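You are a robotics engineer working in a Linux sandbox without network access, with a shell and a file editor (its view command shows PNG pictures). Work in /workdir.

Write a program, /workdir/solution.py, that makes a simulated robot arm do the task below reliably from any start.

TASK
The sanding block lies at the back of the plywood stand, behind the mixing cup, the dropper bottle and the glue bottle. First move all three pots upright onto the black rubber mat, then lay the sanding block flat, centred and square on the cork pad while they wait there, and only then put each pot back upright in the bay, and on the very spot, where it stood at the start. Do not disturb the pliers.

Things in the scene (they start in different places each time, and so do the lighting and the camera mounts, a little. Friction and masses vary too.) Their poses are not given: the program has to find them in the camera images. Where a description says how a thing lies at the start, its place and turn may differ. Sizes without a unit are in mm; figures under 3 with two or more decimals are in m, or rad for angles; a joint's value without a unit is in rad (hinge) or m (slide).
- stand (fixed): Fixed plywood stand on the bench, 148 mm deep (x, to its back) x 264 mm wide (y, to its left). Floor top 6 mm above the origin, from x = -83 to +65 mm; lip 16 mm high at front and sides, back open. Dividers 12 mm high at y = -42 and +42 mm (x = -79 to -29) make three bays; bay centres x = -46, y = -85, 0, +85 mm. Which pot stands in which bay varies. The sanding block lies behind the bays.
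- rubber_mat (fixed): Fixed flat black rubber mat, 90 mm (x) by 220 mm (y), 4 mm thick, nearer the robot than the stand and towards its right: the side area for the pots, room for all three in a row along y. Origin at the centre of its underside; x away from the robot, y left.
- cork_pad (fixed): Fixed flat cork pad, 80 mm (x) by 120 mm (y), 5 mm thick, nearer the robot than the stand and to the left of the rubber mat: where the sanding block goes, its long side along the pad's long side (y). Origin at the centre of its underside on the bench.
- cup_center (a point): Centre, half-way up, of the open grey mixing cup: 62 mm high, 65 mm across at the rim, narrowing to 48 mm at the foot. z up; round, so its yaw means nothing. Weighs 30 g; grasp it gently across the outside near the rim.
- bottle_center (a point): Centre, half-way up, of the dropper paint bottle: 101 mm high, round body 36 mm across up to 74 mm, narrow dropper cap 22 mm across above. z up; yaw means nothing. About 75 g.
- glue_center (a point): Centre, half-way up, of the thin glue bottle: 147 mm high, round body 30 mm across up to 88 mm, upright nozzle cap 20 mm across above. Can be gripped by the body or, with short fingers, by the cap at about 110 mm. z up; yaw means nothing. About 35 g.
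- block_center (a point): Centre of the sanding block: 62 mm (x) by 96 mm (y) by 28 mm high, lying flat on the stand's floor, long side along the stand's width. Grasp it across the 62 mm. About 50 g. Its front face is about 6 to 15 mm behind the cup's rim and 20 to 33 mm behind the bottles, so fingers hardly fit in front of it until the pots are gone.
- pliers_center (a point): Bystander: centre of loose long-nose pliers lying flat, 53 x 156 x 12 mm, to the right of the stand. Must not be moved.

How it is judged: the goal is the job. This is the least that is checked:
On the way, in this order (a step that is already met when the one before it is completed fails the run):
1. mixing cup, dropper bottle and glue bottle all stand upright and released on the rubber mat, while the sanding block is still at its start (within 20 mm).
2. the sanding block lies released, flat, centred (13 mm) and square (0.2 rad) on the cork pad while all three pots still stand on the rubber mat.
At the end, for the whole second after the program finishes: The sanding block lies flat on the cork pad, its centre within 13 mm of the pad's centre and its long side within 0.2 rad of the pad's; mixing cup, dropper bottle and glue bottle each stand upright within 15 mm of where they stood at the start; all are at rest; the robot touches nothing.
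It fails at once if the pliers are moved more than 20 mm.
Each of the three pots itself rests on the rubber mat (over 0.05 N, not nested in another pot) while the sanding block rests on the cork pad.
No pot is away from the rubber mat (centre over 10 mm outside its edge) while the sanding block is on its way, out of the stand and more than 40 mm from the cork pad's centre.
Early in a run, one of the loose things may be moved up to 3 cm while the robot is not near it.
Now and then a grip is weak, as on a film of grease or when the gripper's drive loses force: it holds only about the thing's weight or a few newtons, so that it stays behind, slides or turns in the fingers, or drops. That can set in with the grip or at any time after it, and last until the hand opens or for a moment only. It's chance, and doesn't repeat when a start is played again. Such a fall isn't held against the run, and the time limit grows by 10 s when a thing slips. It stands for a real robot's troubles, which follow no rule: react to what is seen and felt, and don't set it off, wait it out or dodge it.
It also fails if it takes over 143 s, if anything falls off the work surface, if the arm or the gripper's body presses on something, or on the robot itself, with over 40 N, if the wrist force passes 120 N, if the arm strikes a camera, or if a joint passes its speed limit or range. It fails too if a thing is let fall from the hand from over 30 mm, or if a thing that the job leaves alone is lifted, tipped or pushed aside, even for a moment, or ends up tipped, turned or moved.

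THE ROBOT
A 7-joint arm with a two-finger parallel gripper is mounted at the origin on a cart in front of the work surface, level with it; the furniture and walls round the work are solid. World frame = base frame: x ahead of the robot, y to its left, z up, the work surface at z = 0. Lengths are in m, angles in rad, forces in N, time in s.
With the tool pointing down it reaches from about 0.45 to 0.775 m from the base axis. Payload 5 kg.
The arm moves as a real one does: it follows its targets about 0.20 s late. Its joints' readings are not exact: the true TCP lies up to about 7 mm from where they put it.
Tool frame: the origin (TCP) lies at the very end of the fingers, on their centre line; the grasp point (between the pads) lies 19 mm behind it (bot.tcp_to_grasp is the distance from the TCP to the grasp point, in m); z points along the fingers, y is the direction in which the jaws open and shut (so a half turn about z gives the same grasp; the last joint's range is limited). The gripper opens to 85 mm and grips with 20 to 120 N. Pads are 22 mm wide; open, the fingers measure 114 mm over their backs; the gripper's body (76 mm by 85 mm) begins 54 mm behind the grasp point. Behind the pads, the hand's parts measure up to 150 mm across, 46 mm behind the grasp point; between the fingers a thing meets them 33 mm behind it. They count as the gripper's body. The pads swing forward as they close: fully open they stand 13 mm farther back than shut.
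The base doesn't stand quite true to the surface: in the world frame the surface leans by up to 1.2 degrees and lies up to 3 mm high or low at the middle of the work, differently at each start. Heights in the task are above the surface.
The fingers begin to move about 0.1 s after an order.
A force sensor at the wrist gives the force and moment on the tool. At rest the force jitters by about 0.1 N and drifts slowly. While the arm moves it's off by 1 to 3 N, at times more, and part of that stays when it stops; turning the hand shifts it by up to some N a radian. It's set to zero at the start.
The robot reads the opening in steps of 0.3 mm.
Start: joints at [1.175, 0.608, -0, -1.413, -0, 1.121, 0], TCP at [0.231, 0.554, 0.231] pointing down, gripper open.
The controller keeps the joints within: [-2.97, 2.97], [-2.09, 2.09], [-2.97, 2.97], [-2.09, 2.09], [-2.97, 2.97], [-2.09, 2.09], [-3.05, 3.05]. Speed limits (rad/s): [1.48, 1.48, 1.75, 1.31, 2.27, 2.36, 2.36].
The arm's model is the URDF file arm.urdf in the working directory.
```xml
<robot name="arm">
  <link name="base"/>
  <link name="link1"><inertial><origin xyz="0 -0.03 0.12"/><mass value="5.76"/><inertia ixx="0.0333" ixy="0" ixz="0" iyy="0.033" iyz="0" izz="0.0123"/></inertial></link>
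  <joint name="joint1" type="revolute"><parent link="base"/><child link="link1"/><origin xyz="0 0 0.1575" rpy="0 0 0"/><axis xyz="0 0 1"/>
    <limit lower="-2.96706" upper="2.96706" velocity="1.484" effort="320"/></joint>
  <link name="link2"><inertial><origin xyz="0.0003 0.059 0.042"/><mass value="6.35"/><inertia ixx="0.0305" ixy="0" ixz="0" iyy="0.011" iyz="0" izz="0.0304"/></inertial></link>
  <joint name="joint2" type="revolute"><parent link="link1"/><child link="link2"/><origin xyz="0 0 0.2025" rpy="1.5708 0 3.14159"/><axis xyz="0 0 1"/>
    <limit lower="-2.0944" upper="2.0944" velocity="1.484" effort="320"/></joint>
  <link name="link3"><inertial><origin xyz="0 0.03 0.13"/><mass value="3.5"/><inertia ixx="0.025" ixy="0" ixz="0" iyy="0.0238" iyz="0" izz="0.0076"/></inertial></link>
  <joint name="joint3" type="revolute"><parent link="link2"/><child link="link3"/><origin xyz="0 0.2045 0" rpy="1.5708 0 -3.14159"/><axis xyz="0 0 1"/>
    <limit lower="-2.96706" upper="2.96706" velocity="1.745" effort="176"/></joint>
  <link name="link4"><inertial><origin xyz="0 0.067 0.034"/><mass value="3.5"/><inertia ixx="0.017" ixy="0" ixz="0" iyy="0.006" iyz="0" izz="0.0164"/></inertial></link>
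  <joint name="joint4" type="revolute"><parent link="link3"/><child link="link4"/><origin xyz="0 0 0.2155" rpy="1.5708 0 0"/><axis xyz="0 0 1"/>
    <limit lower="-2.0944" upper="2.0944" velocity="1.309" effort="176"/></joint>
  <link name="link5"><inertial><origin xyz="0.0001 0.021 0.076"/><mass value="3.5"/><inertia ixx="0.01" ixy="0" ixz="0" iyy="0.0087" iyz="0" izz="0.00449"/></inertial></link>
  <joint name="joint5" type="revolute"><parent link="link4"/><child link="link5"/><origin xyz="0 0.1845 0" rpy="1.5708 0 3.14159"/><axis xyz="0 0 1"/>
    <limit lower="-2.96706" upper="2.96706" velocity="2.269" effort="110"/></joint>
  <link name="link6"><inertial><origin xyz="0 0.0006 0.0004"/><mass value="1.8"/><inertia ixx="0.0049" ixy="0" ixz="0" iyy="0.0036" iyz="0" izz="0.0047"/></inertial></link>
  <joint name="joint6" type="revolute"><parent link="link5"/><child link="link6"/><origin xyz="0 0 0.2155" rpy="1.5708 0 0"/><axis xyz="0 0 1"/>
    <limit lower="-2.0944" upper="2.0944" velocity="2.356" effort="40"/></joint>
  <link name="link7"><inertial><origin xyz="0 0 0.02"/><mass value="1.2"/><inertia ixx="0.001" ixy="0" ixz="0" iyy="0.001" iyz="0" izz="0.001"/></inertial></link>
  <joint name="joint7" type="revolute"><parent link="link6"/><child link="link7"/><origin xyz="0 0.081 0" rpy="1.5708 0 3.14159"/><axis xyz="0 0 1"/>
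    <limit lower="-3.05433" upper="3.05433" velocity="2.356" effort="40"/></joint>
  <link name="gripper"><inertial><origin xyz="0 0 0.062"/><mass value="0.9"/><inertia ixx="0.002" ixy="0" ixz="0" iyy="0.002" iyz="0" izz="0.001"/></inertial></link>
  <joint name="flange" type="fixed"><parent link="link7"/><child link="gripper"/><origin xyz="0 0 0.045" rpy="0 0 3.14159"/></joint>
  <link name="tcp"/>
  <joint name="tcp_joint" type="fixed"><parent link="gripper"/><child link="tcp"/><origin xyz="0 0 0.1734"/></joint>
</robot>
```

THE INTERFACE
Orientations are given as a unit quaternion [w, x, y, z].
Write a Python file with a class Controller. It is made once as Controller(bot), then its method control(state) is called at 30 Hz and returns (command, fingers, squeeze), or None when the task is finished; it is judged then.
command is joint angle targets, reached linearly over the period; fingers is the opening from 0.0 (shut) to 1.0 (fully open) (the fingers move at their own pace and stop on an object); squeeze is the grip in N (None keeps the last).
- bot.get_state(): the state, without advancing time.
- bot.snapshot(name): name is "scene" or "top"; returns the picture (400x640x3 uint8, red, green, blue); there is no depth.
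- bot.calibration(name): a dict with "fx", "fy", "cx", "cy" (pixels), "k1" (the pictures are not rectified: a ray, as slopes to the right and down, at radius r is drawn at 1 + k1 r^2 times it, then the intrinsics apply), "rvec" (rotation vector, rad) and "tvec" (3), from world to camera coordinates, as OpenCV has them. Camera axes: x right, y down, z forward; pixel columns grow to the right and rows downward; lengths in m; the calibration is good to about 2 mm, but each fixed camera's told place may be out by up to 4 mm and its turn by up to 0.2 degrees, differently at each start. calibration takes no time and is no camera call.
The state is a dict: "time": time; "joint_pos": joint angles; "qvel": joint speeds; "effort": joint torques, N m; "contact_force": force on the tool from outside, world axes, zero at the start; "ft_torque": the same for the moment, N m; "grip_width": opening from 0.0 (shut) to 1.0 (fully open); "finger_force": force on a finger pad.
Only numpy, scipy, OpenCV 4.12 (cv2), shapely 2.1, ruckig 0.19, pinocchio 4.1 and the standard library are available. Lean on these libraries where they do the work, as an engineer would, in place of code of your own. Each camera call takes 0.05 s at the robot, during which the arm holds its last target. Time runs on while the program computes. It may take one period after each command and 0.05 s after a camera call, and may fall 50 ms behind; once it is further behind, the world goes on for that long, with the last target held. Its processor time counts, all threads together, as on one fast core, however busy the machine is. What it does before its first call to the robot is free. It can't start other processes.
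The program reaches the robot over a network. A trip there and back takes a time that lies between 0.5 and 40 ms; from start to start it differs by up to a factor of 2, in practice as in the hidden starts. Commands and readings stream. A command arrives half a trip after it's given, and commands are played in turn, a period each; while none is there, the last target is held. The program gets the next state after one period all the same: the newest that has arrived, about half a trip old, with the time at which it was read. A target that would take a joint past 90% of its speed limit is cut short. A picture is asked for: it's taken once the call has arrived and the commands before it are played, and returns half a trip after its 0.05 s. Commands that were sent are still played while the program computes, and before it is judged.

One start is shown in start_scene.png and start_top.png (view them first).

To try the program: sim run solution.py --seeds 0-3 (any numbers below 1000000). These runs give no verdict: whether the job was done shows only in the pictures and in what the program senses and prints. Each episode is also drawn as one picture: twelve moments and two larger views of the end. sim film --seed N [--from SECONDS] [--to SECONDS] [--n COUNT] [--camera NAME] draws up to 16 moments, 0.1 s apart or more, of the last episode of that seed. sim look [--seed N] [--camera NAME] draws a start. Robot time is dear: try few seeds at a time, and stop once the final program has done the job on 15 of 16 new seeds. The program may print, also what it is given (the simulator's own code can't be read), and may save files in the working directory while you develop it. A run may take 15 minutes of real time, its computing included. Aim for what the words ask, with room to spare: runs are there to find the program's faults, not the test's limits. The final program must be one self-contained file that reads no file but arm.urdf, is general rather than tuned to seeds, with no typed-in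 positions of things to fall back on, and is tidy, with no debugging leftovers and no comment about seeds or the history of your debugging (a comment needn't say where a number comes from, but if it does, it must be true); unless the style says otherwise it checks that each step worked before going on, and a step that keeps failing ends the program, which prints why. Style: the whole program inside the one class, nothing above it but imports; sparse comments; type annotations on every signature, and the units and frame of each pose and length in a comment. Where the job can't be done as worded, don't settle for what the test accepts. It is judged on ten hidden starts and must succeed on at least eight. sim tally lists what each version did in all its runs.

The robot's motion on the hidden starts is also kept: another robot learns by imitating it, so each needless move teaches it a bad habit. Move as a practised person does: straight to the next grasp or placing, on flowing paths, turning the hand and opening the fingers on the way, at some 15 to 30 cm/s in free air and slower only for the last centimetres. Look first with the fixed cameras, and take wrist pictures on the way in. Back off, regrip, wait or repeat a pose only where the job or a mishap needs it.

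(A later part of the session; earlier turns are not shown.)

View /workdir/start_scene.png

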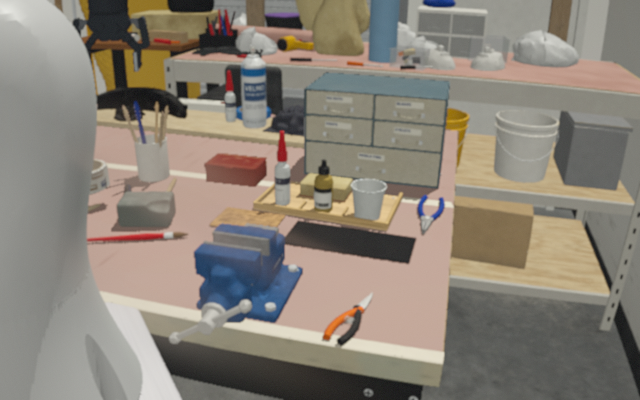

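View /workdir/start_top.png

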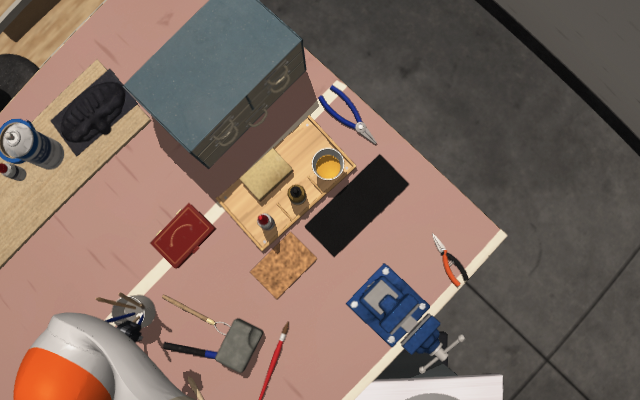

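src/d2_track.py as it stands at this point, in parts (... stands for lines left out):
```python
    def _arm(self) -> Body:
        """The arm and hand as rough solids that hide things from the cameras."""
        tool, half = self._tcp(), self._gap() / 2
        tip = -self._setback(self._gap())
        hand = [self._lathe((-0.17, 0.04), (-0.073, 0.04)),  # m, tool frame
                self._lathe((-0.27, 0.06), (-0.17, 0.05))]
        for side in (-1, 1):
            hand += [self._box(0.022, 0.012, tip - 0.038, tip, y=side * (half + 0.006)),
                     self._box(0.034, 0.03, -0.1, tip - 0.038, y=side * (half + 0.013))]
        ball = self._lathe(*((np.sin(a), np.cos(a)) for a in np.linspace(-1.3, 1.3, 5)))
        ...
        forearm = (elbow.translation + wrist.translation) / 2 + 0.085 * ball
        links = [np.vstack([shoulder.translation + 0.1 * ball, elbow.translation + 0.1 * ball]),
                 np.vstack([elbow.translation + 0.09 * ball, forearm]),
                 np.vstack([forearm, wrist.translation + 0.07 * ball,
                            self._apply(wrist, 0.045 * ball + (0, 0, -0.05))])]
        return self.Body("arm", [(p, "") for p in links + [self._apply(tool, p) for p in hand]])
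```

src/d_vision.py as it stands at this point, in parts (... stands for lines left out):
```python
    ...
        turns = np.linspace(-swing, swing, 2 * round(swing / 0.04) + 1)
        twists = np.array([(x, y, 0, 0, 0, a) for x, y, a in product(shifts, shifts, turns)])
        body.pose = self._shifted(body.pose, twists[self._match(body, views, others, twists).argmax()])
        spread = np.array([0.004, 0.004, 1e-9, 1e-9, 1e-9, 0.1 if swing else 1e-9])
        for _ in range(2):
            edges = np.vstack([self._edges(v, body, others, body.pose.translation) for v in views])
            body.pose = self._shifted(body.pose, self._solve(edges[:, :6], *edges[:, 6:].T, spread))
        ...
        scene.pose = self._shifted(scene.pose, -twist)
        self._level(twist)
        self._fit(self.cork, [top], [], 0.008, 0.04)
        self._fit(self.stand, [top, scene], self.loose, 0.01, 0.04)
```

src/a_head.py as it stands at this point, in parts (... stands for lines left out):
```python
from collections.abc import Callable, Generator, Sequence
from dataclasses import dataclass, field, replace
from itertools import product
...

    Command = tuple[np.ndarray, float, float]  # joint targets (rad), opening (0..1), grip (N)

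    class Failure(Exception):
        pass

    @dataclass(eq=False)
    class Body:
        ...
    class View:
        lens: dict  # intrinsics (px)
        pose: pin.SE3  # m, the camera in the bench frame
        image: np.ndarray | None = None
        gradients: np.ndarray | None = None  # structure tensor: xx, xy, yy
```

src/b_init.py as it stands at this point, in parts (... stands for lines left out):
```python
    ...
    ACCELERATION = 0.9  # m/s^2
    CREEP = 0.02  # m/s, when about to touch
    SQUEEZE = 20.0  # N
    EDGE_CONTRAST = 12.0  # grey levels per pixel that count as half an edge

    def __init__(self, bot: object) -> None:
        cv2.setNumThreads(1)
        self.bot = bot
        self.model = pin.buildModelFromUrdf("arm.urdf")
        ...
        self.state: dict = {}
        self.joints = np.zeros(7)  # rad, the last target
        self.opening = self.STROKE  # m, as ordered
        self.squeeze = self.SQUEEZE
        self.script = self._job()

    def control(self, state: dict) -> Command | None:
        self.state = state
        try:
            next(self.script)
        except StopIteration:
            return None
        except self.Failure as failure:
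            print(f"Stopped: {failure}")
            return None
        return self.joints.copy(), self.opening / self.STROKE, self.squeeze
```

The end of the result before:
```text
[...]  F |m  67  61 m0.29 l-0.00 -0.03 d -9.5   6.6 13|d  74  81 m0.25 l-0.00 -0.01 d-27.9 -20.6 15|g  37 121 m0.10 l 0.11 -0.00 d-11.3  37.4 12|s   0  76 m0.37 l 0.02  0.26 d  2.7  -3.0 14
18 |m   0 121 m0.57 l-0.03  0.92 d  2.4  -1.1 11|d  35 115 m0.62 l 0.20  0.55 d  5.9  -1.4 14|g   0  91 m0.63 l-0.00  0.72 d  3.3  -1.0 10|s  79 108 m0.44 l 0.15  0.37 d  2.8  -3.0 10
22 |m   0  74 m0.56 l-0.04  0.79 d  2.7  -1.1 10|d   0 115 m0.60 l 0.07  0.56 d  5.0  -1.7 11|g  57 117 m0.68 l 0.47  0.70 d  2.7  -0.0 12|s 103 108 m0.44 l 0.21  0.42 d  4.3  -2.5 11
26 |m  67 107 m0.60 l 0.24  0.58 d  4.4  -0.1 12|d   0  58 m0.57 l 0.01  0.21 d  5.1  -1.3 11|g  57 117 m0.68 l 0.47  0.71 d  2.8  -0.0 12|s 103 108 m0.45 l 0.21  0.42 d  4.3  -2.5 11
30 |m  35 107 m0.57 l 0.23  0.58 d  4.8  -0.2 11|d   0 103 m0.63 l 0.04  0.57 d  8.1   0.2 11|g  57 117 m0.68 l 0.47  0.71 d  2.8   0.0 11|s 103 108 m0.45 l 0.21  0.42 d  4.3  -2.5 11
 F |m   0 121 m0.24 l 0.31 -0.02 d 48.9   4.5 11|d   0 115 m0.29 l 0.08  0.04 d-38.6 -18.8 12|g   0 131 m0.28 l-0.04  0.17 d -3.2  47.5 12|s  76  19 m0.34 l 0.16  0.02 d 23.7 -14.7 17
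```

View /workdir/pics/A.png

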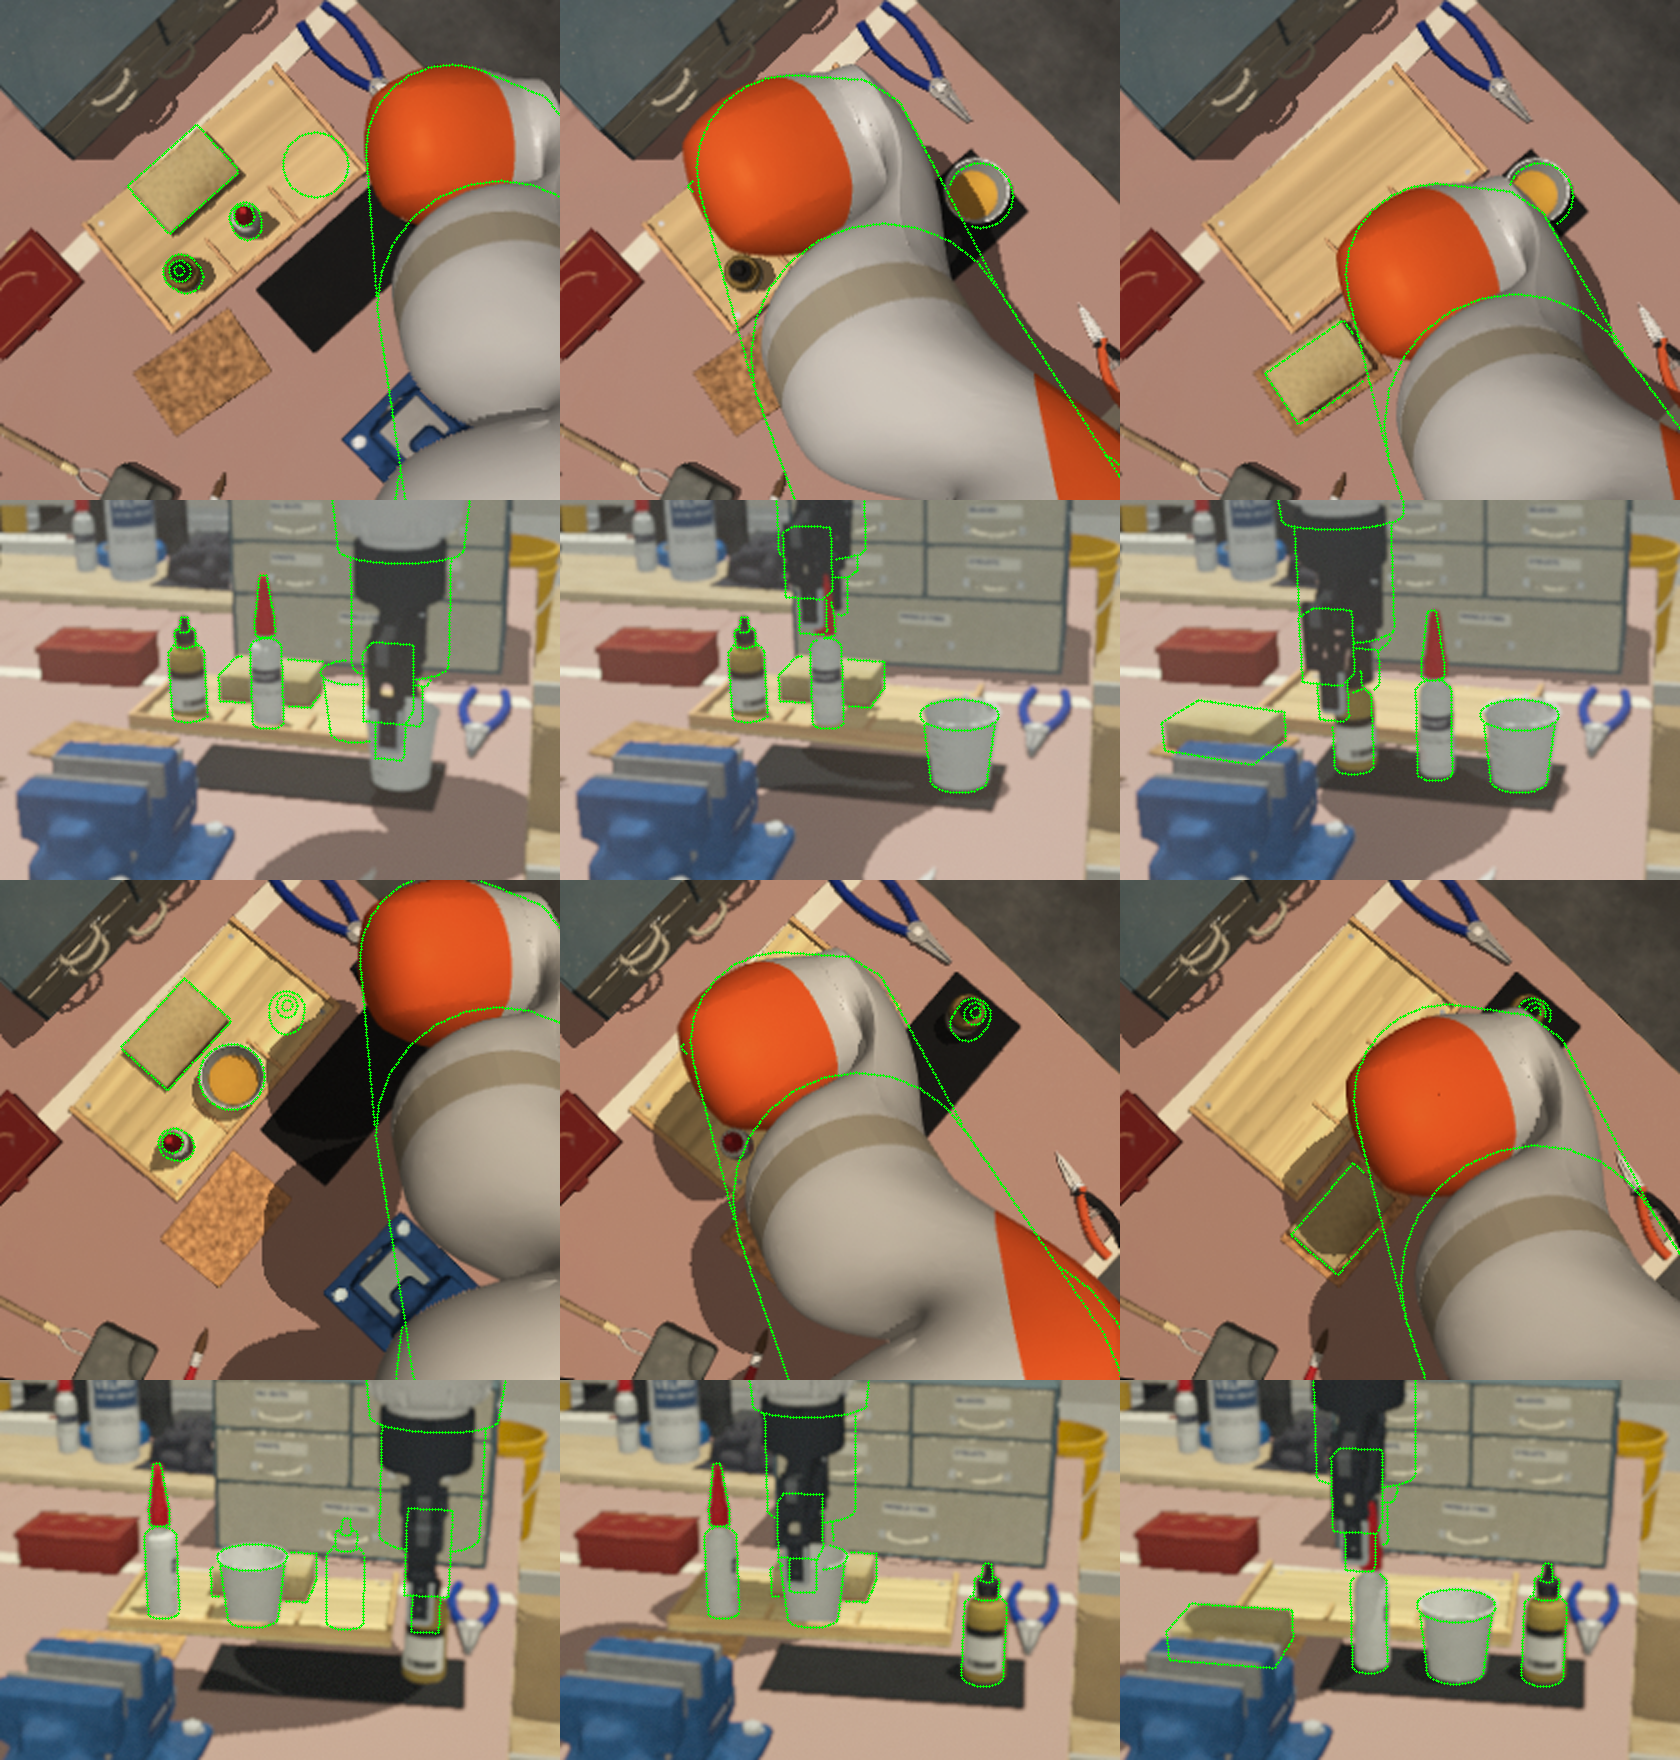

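```bash
cd /workdir; python3 - <<'E'
p='src/d2_track.py'; s=open(p).read()
s=s.replace("wrist.translation + 0.07 * ball","wrist.translation + 0.075 * ball")
s+='''    def _screens(self) -> list[Body]:
        lip = self.Body("lip", [(self._box(0.004, 0.066, 0, 0.016, -0.081, y), "")
                                for y in (-0.099, -0.033, 0.033, 0.099)], pose=self.stand.pose)
        return [self._arm(), lip, *(body for body in self.loose if body not in self.lost)]

    def _learn_error(self, direction: np.ndarray, surplus: float) -> None:
        """Kalman update: the hand was seen `surplus` m further along a bench direction."""
        spread = self.tcp_covariance @ direction
        gain = spread / (direction @ spread + 0.001 ** 2)
        self.tcp_error = self.tcp_error + gain * surplus
        self.tcp_covariance -= np.outer(gain, spread)

    def _sight_fingers(self) -> None:
        """Measures the TCP's error across the scene camera's line of sight."""
        scene, tool, half = self.views["scene"], self._tcp(), self._gap() / 2
        tip = -self._setback(self._gap())
        near = np.sign(tool.actInv(scene.pose).translation[1])
        fingers = self.Body("fingers", [  # m, tool frame: the far pad, the near finger's back
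            (self._box(0.021, 0.001, tip - 0.037, tip, y=-near * half), "dark"),
            (self._box(0.013, 0.003, tip - 0.037, tip - 0.0035, y=near * (half + 0.009)), "dark")],
            pose=tool)
        ray = tool.translation - scene.pose.translation
        across = np.array([np.cross(ray, (0, 0, 1)), np.cross(ray, np.cross(ray, (0, 0, 1)))])
        across /= np.linalg.norm(across, axis=1, keepdims=True)
        shifts = np.array(list(product(np.linspace(-0.016, 0.016, 33), repeat=2))) @ across
        twists = np.pad(shifts, ((0, 0), (0, 3)))
        darkness = {"dark": -np.log(scene.image[..., 1] + 30)}
        score = self._match(fingers, [scene], self.loose, twists)
        score += 0.5 * self._likeness(scene, darkness, fingers, tool.translation + shifts)
        fingers.pose = self._shifted(tool, twists[score.argmax()])
        match = self._polish(fingers, [scene], self.loose, [0.004] * 3 + [0] * 3)
        print("DBG fingers", round(match, 2), (across @ (fingers.pose.translation - tool.translation) * 1000).round(1))
        if match < 0.3:
            raise self.Mishap("the fingers are not to be seen")
        for direction in across:
            self._learn_error(direction, direction @ (fingers.pose.translation - tool.translation))
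        self.sighted = True

    def _views_of(self, body: Body) -> list[View]:
        # Clutter on the bench hides much of the low block from the scene camera.
        return [self.views["top"]] if body is self.block else list(self.views.values())

    @staticmethod
    def _lean(pose: pin.SE3) -> float:
        # rad, of the pose's z axis from the bench's
        return float(np.arccos(np.clip(pose.rotation[2, 2], -1, 1)))

    def _track(self, body: Body) -> None:
        """Updates a resting body from the latest pictures, or notes it as lost."""
        views, screens = self._views_of(body), self._screens()
        counts = [len(self._contour(view, body, screens)[0]) for view in views]
        if sum(counts) < 55:
            return
        swing = 0.08 * (body is self.block or self._lean(body.pose) > 0.6)
        seen = replace(body)
        match = self._fit(seen, views, screens, 0.006, swing)
        if match < 0.5:
            further = replace(body)
            further_match = self._fit(further, views, screens, 0.034, 3 * swing)
            if further_match > max(match + 0.08, 0.42):
                seen, match = further, further_match
        shift = seen.pose.translation - body.pose.translation
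        if match < 0.42 or np.linalg.norm(shift) > 0.003: print("DBG track", round(self.state["time"], 1), body.name, counts, round(match, 2), (shift @ self.stand.pose.rotation * 1000).round(1))
        if match < self.FAINT:
            self.lost.append(body)
        elif counts[0] >= 45:
            if body in self.releases and np.linalg.norm(shift) < 0.012:
                # The jaws centred the pot, so its place shows the hand's error along them.
                jaws, error = self.releases.pop(body)
                self._learn_error(jaws, jaws @ (shift + error - self.tcp_error))
            body.pose = seen.pose
        elif match > 0.45 and (np.linalg.norm(shift) > 0.012
                               or abs(shift @ views[-1].pose.rotation[:, 0]) > 0.004):
            body.pose = seen.pose

    def _observe(self, held: Body | None = None) -> None:
        self._snap("top", "scene")
        self.state = self.bot.get_state()
        if held:
            held.pose = self._tcp() * self.grip
        for body in self.loose:
            if body is not held and body not in self.lost:
                self._track(body)

    def _sight_load(self, pot: Body) -> bool:
        """Looks whether the held pot has slid or turned in the fingers, and updates the grip."""
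        tool, views, screens = self._tcp(), [self.views["scene"]], self._screens()
        pot.pose = tool * self.grip
        steady = self._polish(replace(pot), views, screens, [0.003] * 3 + [0] * 3)
        print("DBG load", round(self.state["time"], 1), pot.name, round(steady, 2))
        if steady > 0.52:
            return False
        best, best_match = pot, max(steady + 0.07, self.FAINT)
        pads = self._pose(self._apply(tool, np.array([0, 0, -self.bot.tcp_to_grasp])))
        slides = np.array(list(product(np.arange(-0.012, 0.0121, 0.002), [0], np.arange(-0.01, 0.04, 0.002))))
        twists = np.pad(slides @ tool.rotation.T, ((0, 0), (0, 3)))
        for angle in np.arange(-0.9, 0.91, 0.06) if steady < 0.4 else (-0.2, -0.1, 0, 0.1, 0.2):
            turn = self._shifted(pads, np.r_[0, 0, 0, angle * tool.rotation[:, 1]]) * pads.inverse()
            trial = replace(pot, pose=turn * pot.pose)
            matches = self._match(trial, views, screens, twists)
            if matches.max() > best_match:
                trial.pose = self._shifted(trial.pose, twists[matches.argmax()])
                best, best_match = trial, matches.max()
                print("DBG   turned", angle, slides[matches.argmax()], best_match)
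        pot.pose = best.pose
        self.grip = tool.actInv(pot.pose)
        return best is not pot

    def _seek(self, body: Body) -> None:
        """Finds a lost body, standing or lying, anywhere about the work."""
        views, screens = self._views_of(body), self._screens()
        maps = []
        for view in views:
            change = cv2.blur(np.abs(view.image - view.first).max(2), (3, 3))
            new = np.clip(change / 15 - 0.5, 0, 1)
            marks = [(replace(body, pose=self.homes[body]), 1)]
            for other, value in marks + [(b, 0) for b in self.loose if b not in self.lost]:
                for _, outline in self._silhouettes(view, other):
                    cv2.fillConvexPoly(new, outline.round().astype(np.int32), value)
            maps.append({"new": new} | {k: c * new for k, c in self._colours(view.image).items()})
        places = self._apply(self.stand.pose, np.array(list(product(  # m, stand frame
            np.arange(-0.34, 0.14, 0.004), np.arange(-0.32, 0.32, 0.004), [0.005]))))
        middle = places.mean(0)
        if body is self.block:
            stances = [self._pose((0, 0, 0), yaw) for yaw in np.arange(0, np.pi, 0.16)]
        else:
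            lying = pin.SE3(pin.rpy.rpyToMatrix(0.0, np.pi / 2, 0.0), np.array([0, 0, body.size[0] / 2]))
            stances = [self._pose((0, 0, 0), yaw) * lying for yaw in np.arange(0, 2 * np.pi, 0.2)]
            stances.append(self._pose((0, 0, 0), self.heading))
        guesses = []
        for stance in stances:
            trial = replace(body, pose=self._pose(middle) * stance)
            plain = replace(trial, parts=[(corners, "new") for corners, _ in body.parts])
            score = sum(self._likeness(view, colours, shape, places + stance.translation)
                        for view, colours in zip(views, maps) for shape in (trial, plain))
            for _ in range(2):
                place = places[score.argmax()]
                guesses.append((score.max() / len(views), replace(body, pose=self._pose(place) * stance)))
                score[np.linalg.norm(places - place, axis=1) < 0.03] = -1
        ranked = []
        for likeness, trial in sorted(guesses[:-2], key=lambda g: -g[0])[:10] + guesses[-2:]:
            upright = body is not self.block and self._lean(trial.pose) < 0.1
            match = self._fit(trial, views, screens, 0.008, 0.0 if upright else 0.12)
            if body is not self.block:
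                loose = replace(trial)
                loose_match = self._jiggle(loose, views, screens) - 0.04 * upright
                if loose_match > match and self._lean(loose.pose) > 0.08:
                    trial, match = loose, loose_match
            ranked.append((match + 0.15 * likeness, match, trial.pose))
        print("DBG seek", body.name, [(round(a, 2), round(b, 2), (self.stand.pose.actInv(p).translation * 1000).round().tolist(), self.stand.pose.actInv(p).rotation[:, 2].round(2).tolist()) for a, b, p in sorted(ranked, key=lambda r: -r[0])[:3]])
        _, match, pose = max(ranked, key=lambda entry: entry[0])
        if match < self.FAINT:
            raise self.Failure(f"the {body.name} is nowhere to be seen")
        body.pose = pose
        self.lost.remove(body)
        if self._lean(pose) < 0.08:
            self._ground(body)

    def _ground(self, body: Body) -> None:
        """Sets a level body's height to that of what it stands on."""
        footprint = np.array(list(product(np.linspace(-0.35, 0.35, 15), repeat=2))) * body.size[:2]
        heights = self._terrain(self.loose, 0.0)(self._apply(body.pose, np.pad(footprint, ((0, 0), (0, 1)))))
        floor = (np.median(heights) + heights.max()) / 2 if body is self.block else np.median(heights)
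        body.pose = self._pose((0, 0, floor - body.pose.translation[2])) * body.pose

    def _jiggle(self, body: Body, views: Sequence[View], others: Sequence[Body]) -> float:
        """Fits the whole pose of a body that may lean on something; returns the match."""
        random = np.random.default_rng(0)
        for scale in (1.0, 0.6, 0.3):
            twists = random.normal(size=(1200, 6)) * scale * (0.003, 0.003, 0.006, 0.14, 0.14, 0.08)
            twists[:, :3] -= np.cross(twists[:, 3:], body.pose.rotation[:, 2] * body.size[2] / 2)
            twists[0] = 0
            body.pose = self._shifted(body.pose, twists[self._match(body, views, others, twists).argmax()])
        return self._polish(body, views, others, [0.003] * 3 + [0.05] * 3)

'''
open(p,'w').write(s)

p='src/d_vision.py'; s=open(p).read()
s=s.replace('''        spread = np.array([0.004, 0.004, 1e-9, 1e-9, 1e-9, 0.1 if swing else 1e-9])
''','''        return self._polish(body, views, others, [0.004, 0.004, 0, 0, 0, 0.1 * bool(swing)])

    def _polish(self, body: Body, views: Sequence[View], others: Sequence[Body],
                freedom: Sequence[float]) -> float:
        """Sub-pixel fit, by twists of about `freedom` (m, rad; bench axes); returns the match."""
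        spread = np.array(freedom) + 1e-9
''')
s=s.replace("self._fit(self.stand, [top, scene], self.loose, 0.01, 0.04)\n",'''self._fit(self.stand, [top, scene], self.loose, 0.01, 0.04)
        top.first, scene.first = top.image, scene.image
        self.heading = pin.rpy.matrixToRpy(self.stand.pose.rotation)[2]
        for pot in self.pots:
            pot.pose = self._pose(pot.pose.translation, self.heading)
        for body in self.loose:
            if self._match(body, self._views_of(body), self.loose, np.zeros((1, 6)))[0] < self.FAINT:
                raise self.Failure(f"the {body.name} is not to be seen in the stand")
            self.homes[body] = body.pose.copy()
''')
open(p,'w').write(s)

p='src/a_head.py'; s=open(p).read()
s=s.replace('''    class Failure(Exception):
        pass
''','''    Steps = Generator[None, None, None]
    Terrain = Callable[[np.ndarray], np.ndarray]  # bench points (m) to the height there (m)

    class Failure(Exception):
        """Ends the program."""

    class Mishap(Exception):
        """Ends one attempt at a step."""
''').replace("(N)\n\n    Steps","(N)\n    Steps")
s=s.replace("        image: np.ndarray | None = None\n","        first: np.ndarray | None = None\n        image: np.ndarray | None = None\n")
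s=s.replace("from collections.abc","from collections import deque\nfrom collections.abc").replace("Generator, Sequence","Generator, Iterator, Sequence")
open(p,'w').write(s)

p='src/c_models.py'; s=open(p).read()
s=s.replace("0.098, 0.02)","0.102, 0.02)").replace("0.054, 0.036","0.056, 0.036").replace("0.003, 0.062","0.004, 0.062")
open(p,'w').write(s)

p='src/b_init.py'; s=open(p).read()
s=s.replace("half an edge\n","half an edge\n    FAINT = 0.34  # outline match below which a thing counts as not there\n    ATTEMPTS = 5\n")
s=s.replace("    SQUEEZE","    LEAD = 0.06  # s, by which the targets run ahead to offset the arm's lag\n    BUMP = 7.0  # N, sudden change of wrist force that means a contact\n    SQUEEZE")
s=s.replace("        self.squeeze = self.SQUEEZE\n",'''        self.forces: deque[np.ndarray] = deque(maxlen=6)
        self.sighted = False
        self.heading = 0.0  # rad, the stand's yaw in the bench frame
        self.lookout = np.zeros(3)  # m, bench: a TCP place that leaves the cameras a free view
        self.grip = pin.SE3.Identity()  # m, the held body in the tool frame
        self.homes: dict[Controller.Body, pin.SE3] = {}  # m, bench: where things stood at first
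        self.slots: dict[Controller.Body, pin.SE3] = {}  # m, bench: the pots' places on the mat
        self.goals: dict[Controller.Body, pin.SE3] = {}  # m, bench: where things belong by now
        self.releases: dict[Controller.Body, tuple] = {}  # jaw direction, TCP error (m); bench
        self.lost: list[Controller.Body] = []
''').replace("self.squeeze","self.SQUEEZE").replace("        self.state = state\n","        self.state = state\n        self.forces.append(np.array(state[\"contact_force\"]))\n")
open(p,'w').write(s)

p='src/e_motion.py'; s=open(p).read()
s=s.replace("(0.02, 0.043, 0.07, -0.073)]","(0.02, 0.043, 0.07, -0.073),\n                 (0.04, 0.0, 0.03, -0.12), (0.053, 0.0, 0.04, -0.17), (0.075, 0.0, 0.06, -0.26)]")
s=s.replace("2 + int(width / 0.01)","min(2 + int(width / 0.01), 5)")
s=s.replace("without: Body | None, margin: float) -> Callable[[np.ndarray], np.ndarray]:","without: Sequence[Body | None], margin: float) -> Terrain:").replace("b is not without","b not in without")
s=s.replace("        solids = [self._apply(self.stand.pose, corners)","""        # Room left for the furniture and tools behind, before and beside the work.
        stand += [box(0.5, 1.2, 0, 0.21, 0.38), box(0.4, 1.2, 0, 0.14, -0.52),
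                  box(1.2, 0.4, 0, 0.06, 0, 0.44)]
        solids = [self._apply(self.stand.pose, corners)""")
s=s.replace("load: Body | None = None) -> list[pin.SE3]:","load: Body | None = None,\n              headroom: float = 0.012) -> list[pin.SE3]:").replace("goal; opening in m.","goal; lengths in m.")
s=s.replace("self._terrain(load, 0.006)","self._terrain([load], 0.006)").replace("np.minimum(from_end, 0.012)","np.minimum(from_end / 0.012, 1) * headroom")
s=s[:s.index("    def _timed")]+'''    def _joint_path(self, path: Sequence[pin.SE3], joints: np.ndarray) -> np.ndarray | None:
        """Joint angles along TCP poses (m, bench), or None if they leave the arm's reach."""
        rows = []
        for pose in path:
            joints = self._inverse(pose, joints)
            if joints is None:
                return None
            rows.append(joints)
        return np.array(rows)

    @staticmethod
    def _line(start: pin.SE3, goal: pin.SE3) -> list[pin.SE3]:
        # Poses in m, bench frame.
        twist = np.r_[goal.translation - start.translation, pin.log3(goal.rotation @ start.rotation.T)]
        return [Controller._shifted(start, share * twist) for share in np.linspace(0, 1, 25)]

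    def _schedule(self, path: Sequence[pin.SE3], creep: float) -> np.ndarray:
        """Joint targets, one per period, along TCP poses (m, bench); slow for the last `creep` m."""
        joints = self._joint_path(path, self.joints)
        if joints is None:
            raise self.Failure("the path leaves the arm's reach")
        moves = np.array([np.r_[b.translation - a.translation, 0.15 * pin.log3(b.rotation @ a.rotation.T)]
                          for a, b in zip(path, path[1:])])
        steps = np.linalg.norm(moves, axis=1) + 1e-9
        marks = np.r_[0, np.cumsum(steps)]
        bend = np.linalg.norm(np.diff(moves / steps[:, None], axis=0), axis=1) / steps[1:]
        pace = (np.abs(np.diff(joints, axis=0)) / self.model.velocityLimit).max(1) / (steps + 1e-4)
        s = np.linspace(0, marks[-1], 300)
        limit = np.min([np.minimum(self.CREEP + 8 * np.maximum(s[::-1] - creep, 0), self.SPEED),
                        np.sqrt(self.ACCELERATION / np.interp(s, marks, np.r_[0, bend, 0] + 1e-6)),
                        0.65 / np.interp(s, marks[1:], pace + 1e-6)], axis=0)
        limit[[0, -1]] = 0
        speed = np.sqrt((limit ** 2 + 2 * self.ACCELERATION * np.abs(s - s[:, None])).min(1))
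        times = np.r_[0, np.cumsum(2 * np.diff(s) / (speed[1:] + speed[:-1]))]
        ticks = np.arange(0, times[-1] + 2 * self.PERIOD, self.PERIOD)
        travelled = gaussian_filter1d(np.interp(ticks, times, s), 1.2, mode="nearest")
        travelled = np.maximum.accumulate(travelled + self.LEAD * np.gradient(travelled, self.PERIOD))
        travelled[-1] = marks[-1]
        return np.array([np.interp(travelled, marks, column) for column in joints.T]).T

    def _follow(self, path: Sequence[pin.SE3], opening: float | None = None,
                creep: float = 0.0) -> Generator[None, None, str]:
        """Moves along TCP poses (m, bench), going to `opening` (m) on the way; tells how it ended."""
        targets, gap = self._schedule(path, creep), self._gap()
        for tick, self.joints in enumerate(targets):
            if opening is not None and tick > 0.4 * len(targets):
                self.opening = opening
            yield
            if self.opening == 0 and self._gap() < gap - 0.006:
                return "slipped"
            if tick > 14 and self._bumped():
                return "bumped"
        return "arrived"

    def _bumped(self) -> bool:
        """On a sudden force, stops the arm where it is."""
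        bumped = np.linalg.norm(self.forces[-1] - self.forces[0]) > self.BUMP
        if bumped:
            print("DBG bump", self.state["time"], self.forces[-1] - self.forces[0])
            self.joints = np.array(self.state["joint_pos"])
        return bumped

    def _settle(self, tolerance: float) -> Steps:
        """Lets the arm come within the tolerance (m) of its target."""
        for _ in range(15):
            if self._bumped():
                raise self.Mishap("the hand touched something")
            if np.linalg.norm(self._tcp().translation - self._tcp(self.joints).translation) < tolerance:
                return
            yield

'''
s=s.replace("pull = -0.05 * joints * np.eye(7)[2] * (step == 0)","pull = -min(3 * np.linalg.norm(error), 0.5) * joints * np.eye(7)[2]")
open(p,'w').write(s)
E
cat > src/f_job.py <<'E'
    # Choice of grasp

    def _opening_for(self, body: Body) -> float:
        # m, between the pads on the way to and from the body
        if self._lean(body.pose) > 0.6:
            return min(body.size[0] + 0.022, self.STROKE)
        return min(body.grip_width + 0.032, self.STROKE)

    def _grasps(self, body: Body) -> Iterator[pin.SE3]:
        """TCP poses (m, bench) that grasp the body, the handiest first."""
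        if body is self.block:
            options = [body.pose * self._pose((0, y, body.grip_height + z)) * self.DOWN
                       for z in (0, 0.005, 0.01) for y in (0, 0.015, -0.015)]
        elif self._lean(body.pose) < 0.6:
            options = [body.pose * self._pose((0, 0, body.grip_height), yaw) * self.DOWN
                       for yaw in sorted(np.linspace(-1.5, 1.5, 13), key=abs)]
        else:
            # A fallen pot is taken with the hand leaning over its top, to be swung upright.
            axis = body.pose.rotation[:, 2]
            jaws = np.cross((0, 0, 1), axis) / np.linalg.norm(axis[:2])
            options = []
            for depth, share, lean in product((0.015, 0.011, 0.007), (0.5, 0.6, 0.38), (0.8, 0.6, 0.45, 0.3)):
                ahead = np.cos(lean) * np.cross(jaws, axis) - np.sin(lean) * axis
                height = 0.012 + share * min(body.size[2], 0.11) - 0.012 * (body is self.dropper)
                options.append(pin.SE3(np.c_[np.cross(jaws, ahead), jaws, ahead],
                                       body.pose.translation + height * axis + depth * ahead))
        tool = self._tcp(self.joints)
        for option in options:
            yield from sorted((option, option * self._pose((0, 0, 0), np.pi)),
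                              key=lambda pose: self._angle(tool, pose))

    @staticmethod
    def _angle(a: pin.SE3, b: pin.SE3) -> float:
        # rad, between two poses in the same frame
        return float(np.linalg.norm(pin.log3(a.rotation.T @ b.rotation)))

    def _clear(self, tool: pin.SE3, hand: np.ndarray, height: Terrain) -> bool:
        # The tool pose is in the bench frame, the hand's points in the tool frame; m.
        points = self._apply(tool, hand)
        return bool((points[:, 2] > height(points) + 0.002).all())

    def _reach(self, joints: np.ndarray, goal: pin.SE3) -> np.ndarray | None:
        """The joint angles at a TCP pose (m, bench), if the arm gets there with room to spare."""
        path = self._joint_path(self._line(self._tcp(joints), goal), joints)
        if path is None or path[:, 5].min() < 0.25:
            return None
        return path[-1] if (np.abs(path[-1]) < self.model.upperPositionLimit - 0.1).all() else None

    def _rooms(self, body: Body) -> Iterator[tuple[np.ndarray, Terrain]]:
        """The hand's points (m, tool frame) and the terrain, with less and less to spare."""
        hand = np.vstack([self._underside(gap) for gap in (body.grip_width, self._opening_for(body))])
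        for margin, shortening in ((0.006, 0.0), (0.002, 0.0), (0.0, 0.005)):
            yield hand - (0, 0, shortening), self._terrain([body], margin)

    def _placing(self, body: Body, grip: pin.SE3, goal: pin.SE3, joints: np.ndarray,
                 room: tuple[np.ndarray, Terrain]) -> pin.SE3 | None:
        """The TCP pose that brings the body, held at `grip` (m, tool), to the goal (m, bench)."""
        yaws = np.linspace(0, 2 * np.pi, 2 if body is self.block else 24, endpoint=False)
        tool = self._tcp(joints)
        options = [goal * self._pose((0, 0, 0), yaw) * grip.inverse() for yaw in yaws]
        return next((pose for pose in sorted(options, key=lambda pose: self._angle(tool, pose))
                     if self._clear(pose, *room) and self._reach(joints, pose) is not None), None)

    def _plan(self, body: Body) -> tuple[pin.SE3, pin.SE3]:
        """A TCP pose to grasp the body at and where to set the body down (both m, bench)."""
        for room in self._rooms(body):
            for grasp in self._grasps(body):
                joints = self._reach(self.joints, grasp) if self._clear(grasp, *room) else None
                if joints is None:
                    continue
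                for goal in (self.goals[body], self.slots.get(body, self.goals[body])):
                    if self._placing(body, grasp.actInv(body.pose), goal, joints, room) is not None:
                        return grasp, goal
        raise self.Failure(f"the hand has no room to move the {body.name}")

    # The job

    def _misplaced(self) -> Body | None:
        """The next body to move: a fallen one, or else the first that is not where it belongs."""
        if self.lost:
            raise self.Mishap(f"the {self.lost[0].name} is not where it was")
        for pot in self.pots:
            if self._lean(pot.pose) > 0.08:
                self.goals.setdefault(pot, self.slots[pot])
                return pot
        for body, goal in self.goals.items():
            offset = goal.actInv(body.pose)  # m, in the goal's frame
            tolerance = 0.015 if goal is self.slots.get(body) else 0.007
            if (np.linalg.norm(offset.translation[:2]) > tolerance
                    or body is self.block and abs(offset.rotation[0, 1]) > 0.1):
                return body
        return None

    def _approach(self, path: Sequence[pin.SE3], opening: float) -> Steps:
        # TCP poses in the bench frame and the fingers' opening; m.
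        if (yield from self._follow(path, opening)) != "arrived":
            raise self.Mishap("the hand touched something")

    def _transfer(self, body: Body) -> Steps:
        """Takes the body to its goal. Returns early if the pictures call for another plan."""
        grasp, goal = self._plan(body)
        self.grip, opening = grasp.actInv(body.pose), self._opening_for(body)
        if not self.sighted:
            above = self._pose((0, 0, body.size[2] - body.grip_height + 0.015)) * grasp
            yield from self._approach(self._arch(above, opening), opening)
            yield from self._settle(0.001)
            self._observe()
            self._sight_fingers()
            if self._misplaced() is not body:
                return
            grasp = body.pose * self.grip.inverse()
        yield from self._approach(self._arch(grasp, opening), opening)
        yield from self._settle(0.005)
        self._observe()
        moved = np.linalg.norm((grasp * self.grip).translation - body.pose.translation)
        if self._misplaced() is not body or moved > 0.005:
            return
        yield from self._settle(0.002)
        yield from self._close(body)
        yield from self._deliver(body, goal)

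    def _close(self, body: Body) -> Steps:
        self.opening = 0.0
        self.releases.pop(body, None)
        yield from self._fingers_stop()
        print("DBG closed", round(self.state["time"], 1), body.name, round(self._gap() * 1000, 1), round(self.state["finger_force"], 1), (self.forces[-1] - self.forces[0]).round(1))
        if not 0.7 * body.grip_width < self._gap() < body.size[0] + 0.008:
            raise self.Mishap(f"the fingers missed the {body.name}")

    def _fingers_stop(self) -> Steps:
        gaps: deque[float] = deque(maxlen=4)
        for tick in range(45):
            yield
            gaps.append(self._gap())
            if tick > 3 and abs(gaps[-2] - gaps[-1]) < 0.0005 and self.state["finger_force"] > 10:
                return
            if tick > 9 and abs(gaps[0] - gaps[-1]) < 0.0005:
                return

    def _deliver(self, body: Body, goal: pin.SE3) -> Steps:
        """Carries the held body to the goal (m, bench), sets it down by feel and lets go."""
        unsure = self._lean(body.pose) > 0.08
        for attempt in range(self.ATTEMPTS):
            options = (self._placing(body, self.grip, goal, self.joints, room) for room in self._rooms(body))
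            tool = next((pose for pose in options if pose is not None), None)
            if tool is None:
                break
            wary = unsure or attempt > 0
            tool = self._pose((0, 0, 0.006 if wary else 0.0005)) * tool
            body.pose = self._tcp(self.joints) * self.grip
            path = self._arch(tool, self._gap(), body, 0.025 if wary else 0.012)
            outcome = yield from self._follow(path, creep=0.002)
            if outcome == "slipped":
                yield from self._fingers_stop()
            self._check_held(body)
            self._observe(body)
            shifted = body is not self.block and self._sight_load(body)
            miss = np.linalg.norm((body.pose.translation - goal.translation)[:2])
            print("DBG deliver", outcome, shifted, round(miss * 1000, 1), round(self._lean(body.pose), 2))
            if miss < 0.006 and self._lean(body.pose) < 0.08:
                break
            print(f"The {body.name} shifted in the fingers")
        yield from self._touch_down(body)
        tool, gap = self._tcp(), self._gap()
        if body is not self.block and self._lean(body.pose) < 0.2:
            body.pose = self._pose(body.pose.translation, self.heading)
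            if not wary:
                self.releases[body] = (tool.rotation[:, 1].copy(), self.tcp_error)
        self._ground(body)
        self.opening = min(gap + 0.032, self.STROKE)
        for _ in range(30):
            yield
            if self._gap() > gap + 0.003:
                return
        raise self.Failure("the fingers do not open")

    def _check_held(self, body: Body) -> None:
        if self._gap() < 0.012:
            self.lost.append(body)
            raise self.Mishap(f"the {body.name} slipped out of the fingers")

    def _touch_down(self, body: Body) -> Steps:
        """Lowers the hand until the held body bears on something."""
        start, sunk = self._tcp(self.joints), 0.0  # m, bench
        while self.forces[-1][2] < self.free_force + 2.0:
            self._check_held(body)
            sunk += (0.005 if sunk < 0.003 else 0.012) * self.PERIOD
            joints = self._inverse(self._pose((0, 0, -sunk)) * start, self.joints)
            if joints is None or sunk > (start * self.grip).translation[2] + 0.004:
                break
            self.joints = joints
            yield
        print("DBG touch", round(self.state["time"], 1), round(sunk * 1000, 1), round((self._tcp() * self.grip).translation[2] * 1000, 1), (self.forces[-1][2] - self.free_force).round(1))
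        self.joints = np.array(self.state["joint_pos"])

    def _rise(self, height: float) -> Steps:
        """Lifts the TCP straight up to the height (m, bench)."""
        tool = self._tcp(self.joints)
        rise = max(height - tool.translation[2], 0.005)
        yield from self._follow(self._line(tool, self._pose((0, 0, rise)) * tool))

    def _recover(self) -> Steps:
        """Takes the hand out of the cameras' way and finds everything again."""
        if self.opening == 0:
            self.opening = min(self._gap() + 0.04, self.STROKE)
            yield from self._fingers_stop()
        tool = self._tcp(self.joints)
        lookout = min((self._pose(self.lookout, self.heading + yaw) * self.DOWN for yaw in (0, np.pi)),
                      key=lambda pose: (self._reach(self.joints, pose) is None, self._angle(tool, pose)))
        yield from self._follow(self._arch(lookout, self.opening, headroom=0.13))
        for _ in range(6):
            yield
        self._observe()
        for body in self.lost[:]:
            self._seek(body)

    def _achieve(self, last: bool) -> Steps:
        """Moves things until each is at its goal."""
        reason = ""
        for _ in range(self.ATTEMPTS + 1):
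            try:
                body = self._misplaced()
                if body:
                    reason = f"the {body.name} does not end up where it belongs"
                    yield from self._transfer(body)
                if body and last and not self._misplaced():
                    yield from self._rise(body.pose.translation[2] + body.size[2] + 0.03)
                    yield from self._settle(0.005)
                    self._observe()
                if not self._misplaced():
                    return
            except self.Mishap as mishap:
                reason = str(mishap)
                print(f"Looking again: {reason}")
                yield from self._recover()
        raise self.Failure(f"{reason}, after {self.ATTEMPTS} more attempts")

    def _job(self) -> Steps:
        self.joints = np.array(self.state["joint_pos"])
        self._survey()
        self.lookout = self._tcp().translation.copy()
        # Out from right to left and back from left to right: so no pot has to pass over another.
        pots = sorted(self.pots, key=lambda pot: self.stand.pose.actInv(pot.pose).translation[1])
        right, left = (min(0.099 - pot.size[0] / 2, 0.076) for pot in pots[::2])  # m, mat frame
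        for pot, y in zip(pots, np.linspace(-right, left, 3)):
            place = self._apply(self.mat.pose, np.array([0, y, self.mat.size[2]]))
            self.slots[pot] = self._pose(place, self.heading)
        moves = [*self.slots.items(),
                 (self.block, self.cork.pose * self._pose((0, 0, self.cork.size[2]))),
                 *((pot, self.homes[pot]) for pot in pots[::-1])]
        for count, (body, goal) in enumerate(moves, 1):
            self.goals.pop(body, None)
            self.goals[body] = goal
            yield from self._achieve(count == len(moves))
        print("DBG end", (self.tcp_error @ self.stand.pose.rotation * 1000).round(1), [(b.name[:3], (g.actInv(b.pose).translation[:2] * 1000).round(1).tolist()) for b, g in self.goals.items()])
        print("Done: the block is on the cork pad and the pots are back in their places")
E
python3 - <<'E'
p='src/b_init.py'; s=open(p).read()
s=s.replace("    ATTEMPTS = 5\n","    ATTEMPTS = 5\n    # The tool frame within a level frame: pointing down, jaws along x.\n    DOWN = pin.SE3(np.array([[0.0, 1, 0], [1, 0, 0], [0, 0, -1]]), np.zeros(3))\n")
s=s.replace("        self.sighted = False\n","        self.free_force = 0.0  # N, the upward wrist force on the last move through free air\n        self.sighted = False\n")
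open(p,'w').write(s)
p='src/e_motion.py'; s=open(p).read()
s=s.replace("""self._gap()
        for tick, self.joints in enumerate(targets):
""","""self._gap()
        lifts = []
        for tick, target in enumerate(targets):
            self.joints = target
""").replace("""            yield
            if self.opening == 0""","""            yield
            lifts.append(self.forces[-1][2])
            self.free_force = float(np.median(lifts))
            if self.opening == 0""")
s=s.replace("np.arange(0.015, 0.25, 0.005)","np.arange(min(span / 2, 0.015), 0.25, 0.005)")
open(p,'w').write(s)
E
cat > mk.sh <<'E'
cd /workdir; cat src/{a_head,b_init,f_job}.py <(echo) src/{e_motion,c_models,d_vision,d2_track}.py > /tmp/all.py
cat /tmp/all.py src/z_log.py > dev.py
E
bash mk.sh; sim run dev.py --seeds 3-6
```

```text
seed 3: ran (34.18 s, 1.01 s of it while the program computed)
  peaks (forces smoothed over 0.04 s; joint_speed as a share of its limit): {'wrist_N': 49.73, 'joint_speed': 0.65}
  printed:
    tag 64303
    DBG fingers 0.49 [-2.9 -6.9]
    DBG closed 4.6 dropper bottle 35.0 20.2 [-0.8 -0.5  4.4]
    DBG load 5.9 dropper bottle 0.63
    DBG deliver arrived False 0.3 0.0
    DBG touch 6.6 3.2 2.4 4.1
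    DBG closed 9.1 glue bottle 19.4 19.4 [0.6 1.1 2.7]
    DBG load 10.4 glue bottle 0.61
    DBG deliver arrived False 0.2 0.0
    DBG touch 11.1 3.2 2.4 7.5
    DBG closed 13.5 mixing cup 63.0 18.5 [-3.  -1.9 13.8]
    DBG load 14.9 mixing cup 0.57
    DBG deliver arrived False 0.2 0.0
    DBG touch 15.5 2.5 3.1 2.3
    DBG closed 17.6 sanding block 61.6 21.0 [-1.2 -0.6  6. ]
    DBG deliver arrived False 0.1 0.0
    DBG touch 20.1 5.6 2.3 10.2
    DBG track 21.7 sanding block [85] 0.55 [-3.  -2.5 -0. ]
    DBG closed 22.1 mixing cup 63.0 19.6 [-0.4 -0.   9.6]
    DBG load 23.6 mixing cup 0.43
    DBG deliver arrived False 0.2 0.0
    DBG touch 23.7 0.2 7.4 30.9
    DBG closed 26.2 glue bottle 19.2 22.5 [-0.1  0.1  2.3]
    DBG load 27.6 glue bottle 0.52
    DBG deliver arrived False 0.2 0.0
    DBG touch 27.6 0.2 7.4 27.2
    DBG closed 30.1 dropper bottle 35.0 21.8 [-1.1 -1.1  4.1]
    DBG load 31.5 dropper bottle 0.51
    DBG deliver arrived False 0.4 0.0
    DBG touch 31.6 0.2 7.6 37.3
    DBG end [0.6 2.9 6.5] [('san', [-2.9, -2.6]), ('mix', [0.9, 1.8]), ('glu', [-1.6, 0.8]), ('dro', [-0.2, -0.3])]
    Done: the block is on the cork pad and the pots are back in their places
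seed 4: ran (32.56 s, 0.89 s of it while the program computed)
  peaks (forces smoothed over 0.04 s; joint_speed as a share of its limit): {'wrist_N': 21.47, 'joint_speed': 0.63}
  printed:
    tag 53875
    DBG track 3.2 sanding block [80] 0.57 [ 4.   0.1 -0. ]
    DBG fingers 0.49 [-7.2 -3.3]
    DBG closed 4.6 dropper bottle 35.0 20.3 [-0.7 -0.1  3.4]
    DBG track 6.0 sanding block [105] 0.57 [-4.2 -0.1  0. ]
    DBG load 6.0 dropper bottle 0.59
    DBG deliver arrived False 0.3 0.0
    DBG touch 6.4 1.8 3.6 4.1
    DBG track 8.3 dropper bottle [77, 124] 0.64 [ 3.4 -1.5 -0. ]
    DBG closed 8.6 mixing cup 63.2 18.9 [-2.5 -1.1 12.3]
    DBG track 10.0 sanding block [105] 0.59 [ 3.1 -0.2  0. ]
    DBG load 10.0 mixing cup 0.54
    DBG deliver arrived False 0.3 0.0
    DBG touch 10.5 2.5 3.0 4.1
    DBG closed 12.9 glue bottle 19.2 23.4 [ 0.1 -0.1  0.3]
    DBG load 14.2 glue bottle 0.6
    DBG deliver arrived False 0.2 0.0
    DBG touch 14.6 1.8 3.7 5.0
    DBG closed 17.0 sanding block 61.3 21.7 [-0.5 -0.4  3.3]
    DBG deliver arrived False 0.1 0.0
    DBG touch 18.9 1.2 5.2 6.5
    DBG closed 20.9 glue bottle 19.4 21.8 [-0.4 -0.1  2.8]
    DBG load 22.3 glue bottle 0.53
    DBG deliver arrived False 0.2 0.0
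    DBG touch 22.5 0.8 6.5 4.0
    DBG closed 24.9 mixing cup 63.2 19.6 [-0.9 -0.   9.6]
    DBG load 26.3 mixing cup 0.49
    DBG deliver arrived False 0.2 0.0
    DBG touch 26.4 0.2 6.9 8.3
    DBG closed 28.6 dropper bottle 35.0 21.9 [-1.2 -1.1  3.9]
    DBG load 29.9 dropper bottle 0.51
    DBG deliver arrived False 0.2 0.0
    DBG touch 30.0 0.2 6.7 2.7
    DBG end [2.1 7.4 2.1] [('san', [-1.8, -2.1]), ('glu', [-1.6, 1.3]), ('mix', [-1.2, 1.0]), ('dro', [-0.2, -0.1])]
    Done: the block is on the cork pad and the pots are back in their places
seed 5: ran (33.38 s, 0.93 s of it while the program computed)
  peaks (forces smoothed over 0.04 s; joint_speed as a share of its limit): {'wrist_N': 98.07, 'joint_speed': 0.63}
  printed:
    tag 53657
    DBG fingers 0.54 [-4.3 -5.9]
    DBG closed 4.6 mixing cup 63.0 19.0 [-3.7 -1.4 11.8]
    DBG load 5.9 mixing cup 0.55
    DBG deliver arrived False 0.3 0.0
    DBG touch 6.7 4.4 1.9 8.0
    DBG track 8.7 glue bottle [0, 77] 0.51 [3.8 1.3 0. ]
    DBG closed 9.1 glue bottle 19.2 22.8 [ 0.  -0.1  1.1]
    DBG load 10.5 glue bottle 0.58
    DBG deliver arrived False 0.3 0.0
    DBG touch 11.3 6.0 0.9 14.7
    DBG closed 13.8 dropper bottle 35.0 21.5 [-0.2 -0.5  4.2]
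    DBG load 15.1 dropper bottle 0.52
    DBG deliver arrived False 0.3 0.0
    DBG touch 16.0 4.8 1.7 9.2
    DBG closed 18.3 sanding block 61.9 20.4 [-1.8 -0.7  7.2]
    DBG bump 19.7583 [ 3.24588013 -6.35703741 36.54125742]
    DBG deliver bumped False 1.7 0.0
    DBG touch 19.9 0.0 7.6 36.1
    DBG closed 21.8 dropper bottle 35.0 22.0 [-0.7 -0.8  4.2]
    DBG load 23.2 dropper bottle 0.49
    DBG deliver arrived False 0.4 0.0
    DBG touch 23.3 0.2 7.9 60.2
    DBG closed 25.7 glue bottle 19.2 22.7 [-0.3 -0.5  2.2]
    DBG load 27.1 glue bottle 0.54
    DBG deliver arrived False 0.5 0.0
    DBG touch 27.1 0.2 8.0 43.9
    DBG closed 29.5 mixing cup 62.7 19.3 [-2.7 -1.9 10.5]
    DBG bump 30.6833 [-5.32122604 -4.08680871 18.32827041]
    DBG track 30.8 sanding block [103] 0.55 [ 0.2  4.1 -0. ]
    DBG load 30.8 mixing cup 0.5
    DBG deliver bumped False 0.6 0.0
    DBG touch 30.8 0.0 8.0 17.6
    DBG track 31.9 mixing cup [0, 92] 0.5 [ 6.1  1.7 -0. ]
    DBG end [1.9 4.4 5. ] [('san', [1.0, 2.1]), ('dro', [-0.5, 1.2]), ('glu', [-1.1, 0.6]), ('mix', [-0.5, -0.4])]
    Done: the block is on the cork pad and the pots are back in their places
seed 6: ran (32.65 s, 1.07 s of it while the program computed)
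  peaks (forces smoothed over 0.04 s; joint_speed as a share of its limit): {'wrist_N': 26.87, 'joint_speed': 0.66}
  printed:
    tag 73636
    DBG fingers 0.52 [-2.8 -6.2]
    DBG closed 4.5 dropper bottle 35.0 20.9 [-0.6 -0.7  3.1]
    DBG load 5.8 dropper bottle 0.53
    DBG deliver arrived False 0.3 0.0
    DBG touch 6.3 2.3 3.2 3.3
    DBG track 8.2 dropper bottle [75, 117] 0.61 [ 3.9 -1.3 -0. ]
    DBG closed 8.7 glue bottle 19.2 23.6 [ 0.1  0.1 -0.1]
    DBG load 10.1 glue bottle 0.55
    DBG deliver arrived False 0.3 0.0
    DBG touch 10.9 4.8 1.7 9.1
    DBG closed 13.2 mixing cup 62.4 18.5 [-3.  -2.1 14.3]
    DBG load 14.6 mixing cup 0.55
    DBG deliver arrived False 0.3 0.0
    DBG touch 15.0 1.8 3.7 6.8
    DBG closed 17.1 sanding block 61.6 21.1 [-1.  -0.5  3.8]
    DBG deliver arrived False 0.1 0.0
    DBG touch 19.2 1.8 4.7 4.8
    DBG track 20.7 sanding block [78] 0.58 [-2.4 -4.3  0. ]
    DBG closed 21.1 mixing cup 62.4 18.0 [-3.3 -1.8 16.2]
    DBG load 22.6 mixing cup 0.43
    DBG deliver arrived False 0.2 0.0
    DBG touch 22.7 0.2 7.2 23.4
    DBG track 24.4 sanding block [103] 0.58 [-0.4  3.7  0. ]
    DBG closed 24.9 glue bottle 19.2 22.5 [-0.3 -0.4  1.8]
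    DBG load 26.2 glue bottle 0.48
    DBG deliver arrived False 0.2 0.0
    DBG touch 26.3 0.2 7.0 12.2
    DBG closed 28.7 dropper bottle 35.0 21.7 [-1.6 -1.6  4.3]
    DBG load 30.0 dropper bottle 0.49
    DBG deliver arrived False 0.2 0.0
    DBG touch 30.1 0.2 7.0 12.9
    DBG track 31.1 sanding block [88] 0.57 [ 0.2 -3.4  0. ]
    DBG end [4.1 3.5 4.6] [('san', [-2.6, -4.1]), ('mix', [-1.2, 2.2]), ('glu', [-1.0, 1.1]), ('dro', [-0.2, -0.1])]
    Done: the block is on the cork pad and the pots are back in their places
seed 3 drawn, picture: /workdir/pics/film_15_3.png
seed 4 drawn, picture: /workdir/pics/film_15_4.png
seed 5 drawn, picture: /workdir/pics/film_15_5.png
seed 6 drawn, picture: /workdir/pics/film_15_6.png
4 run
```

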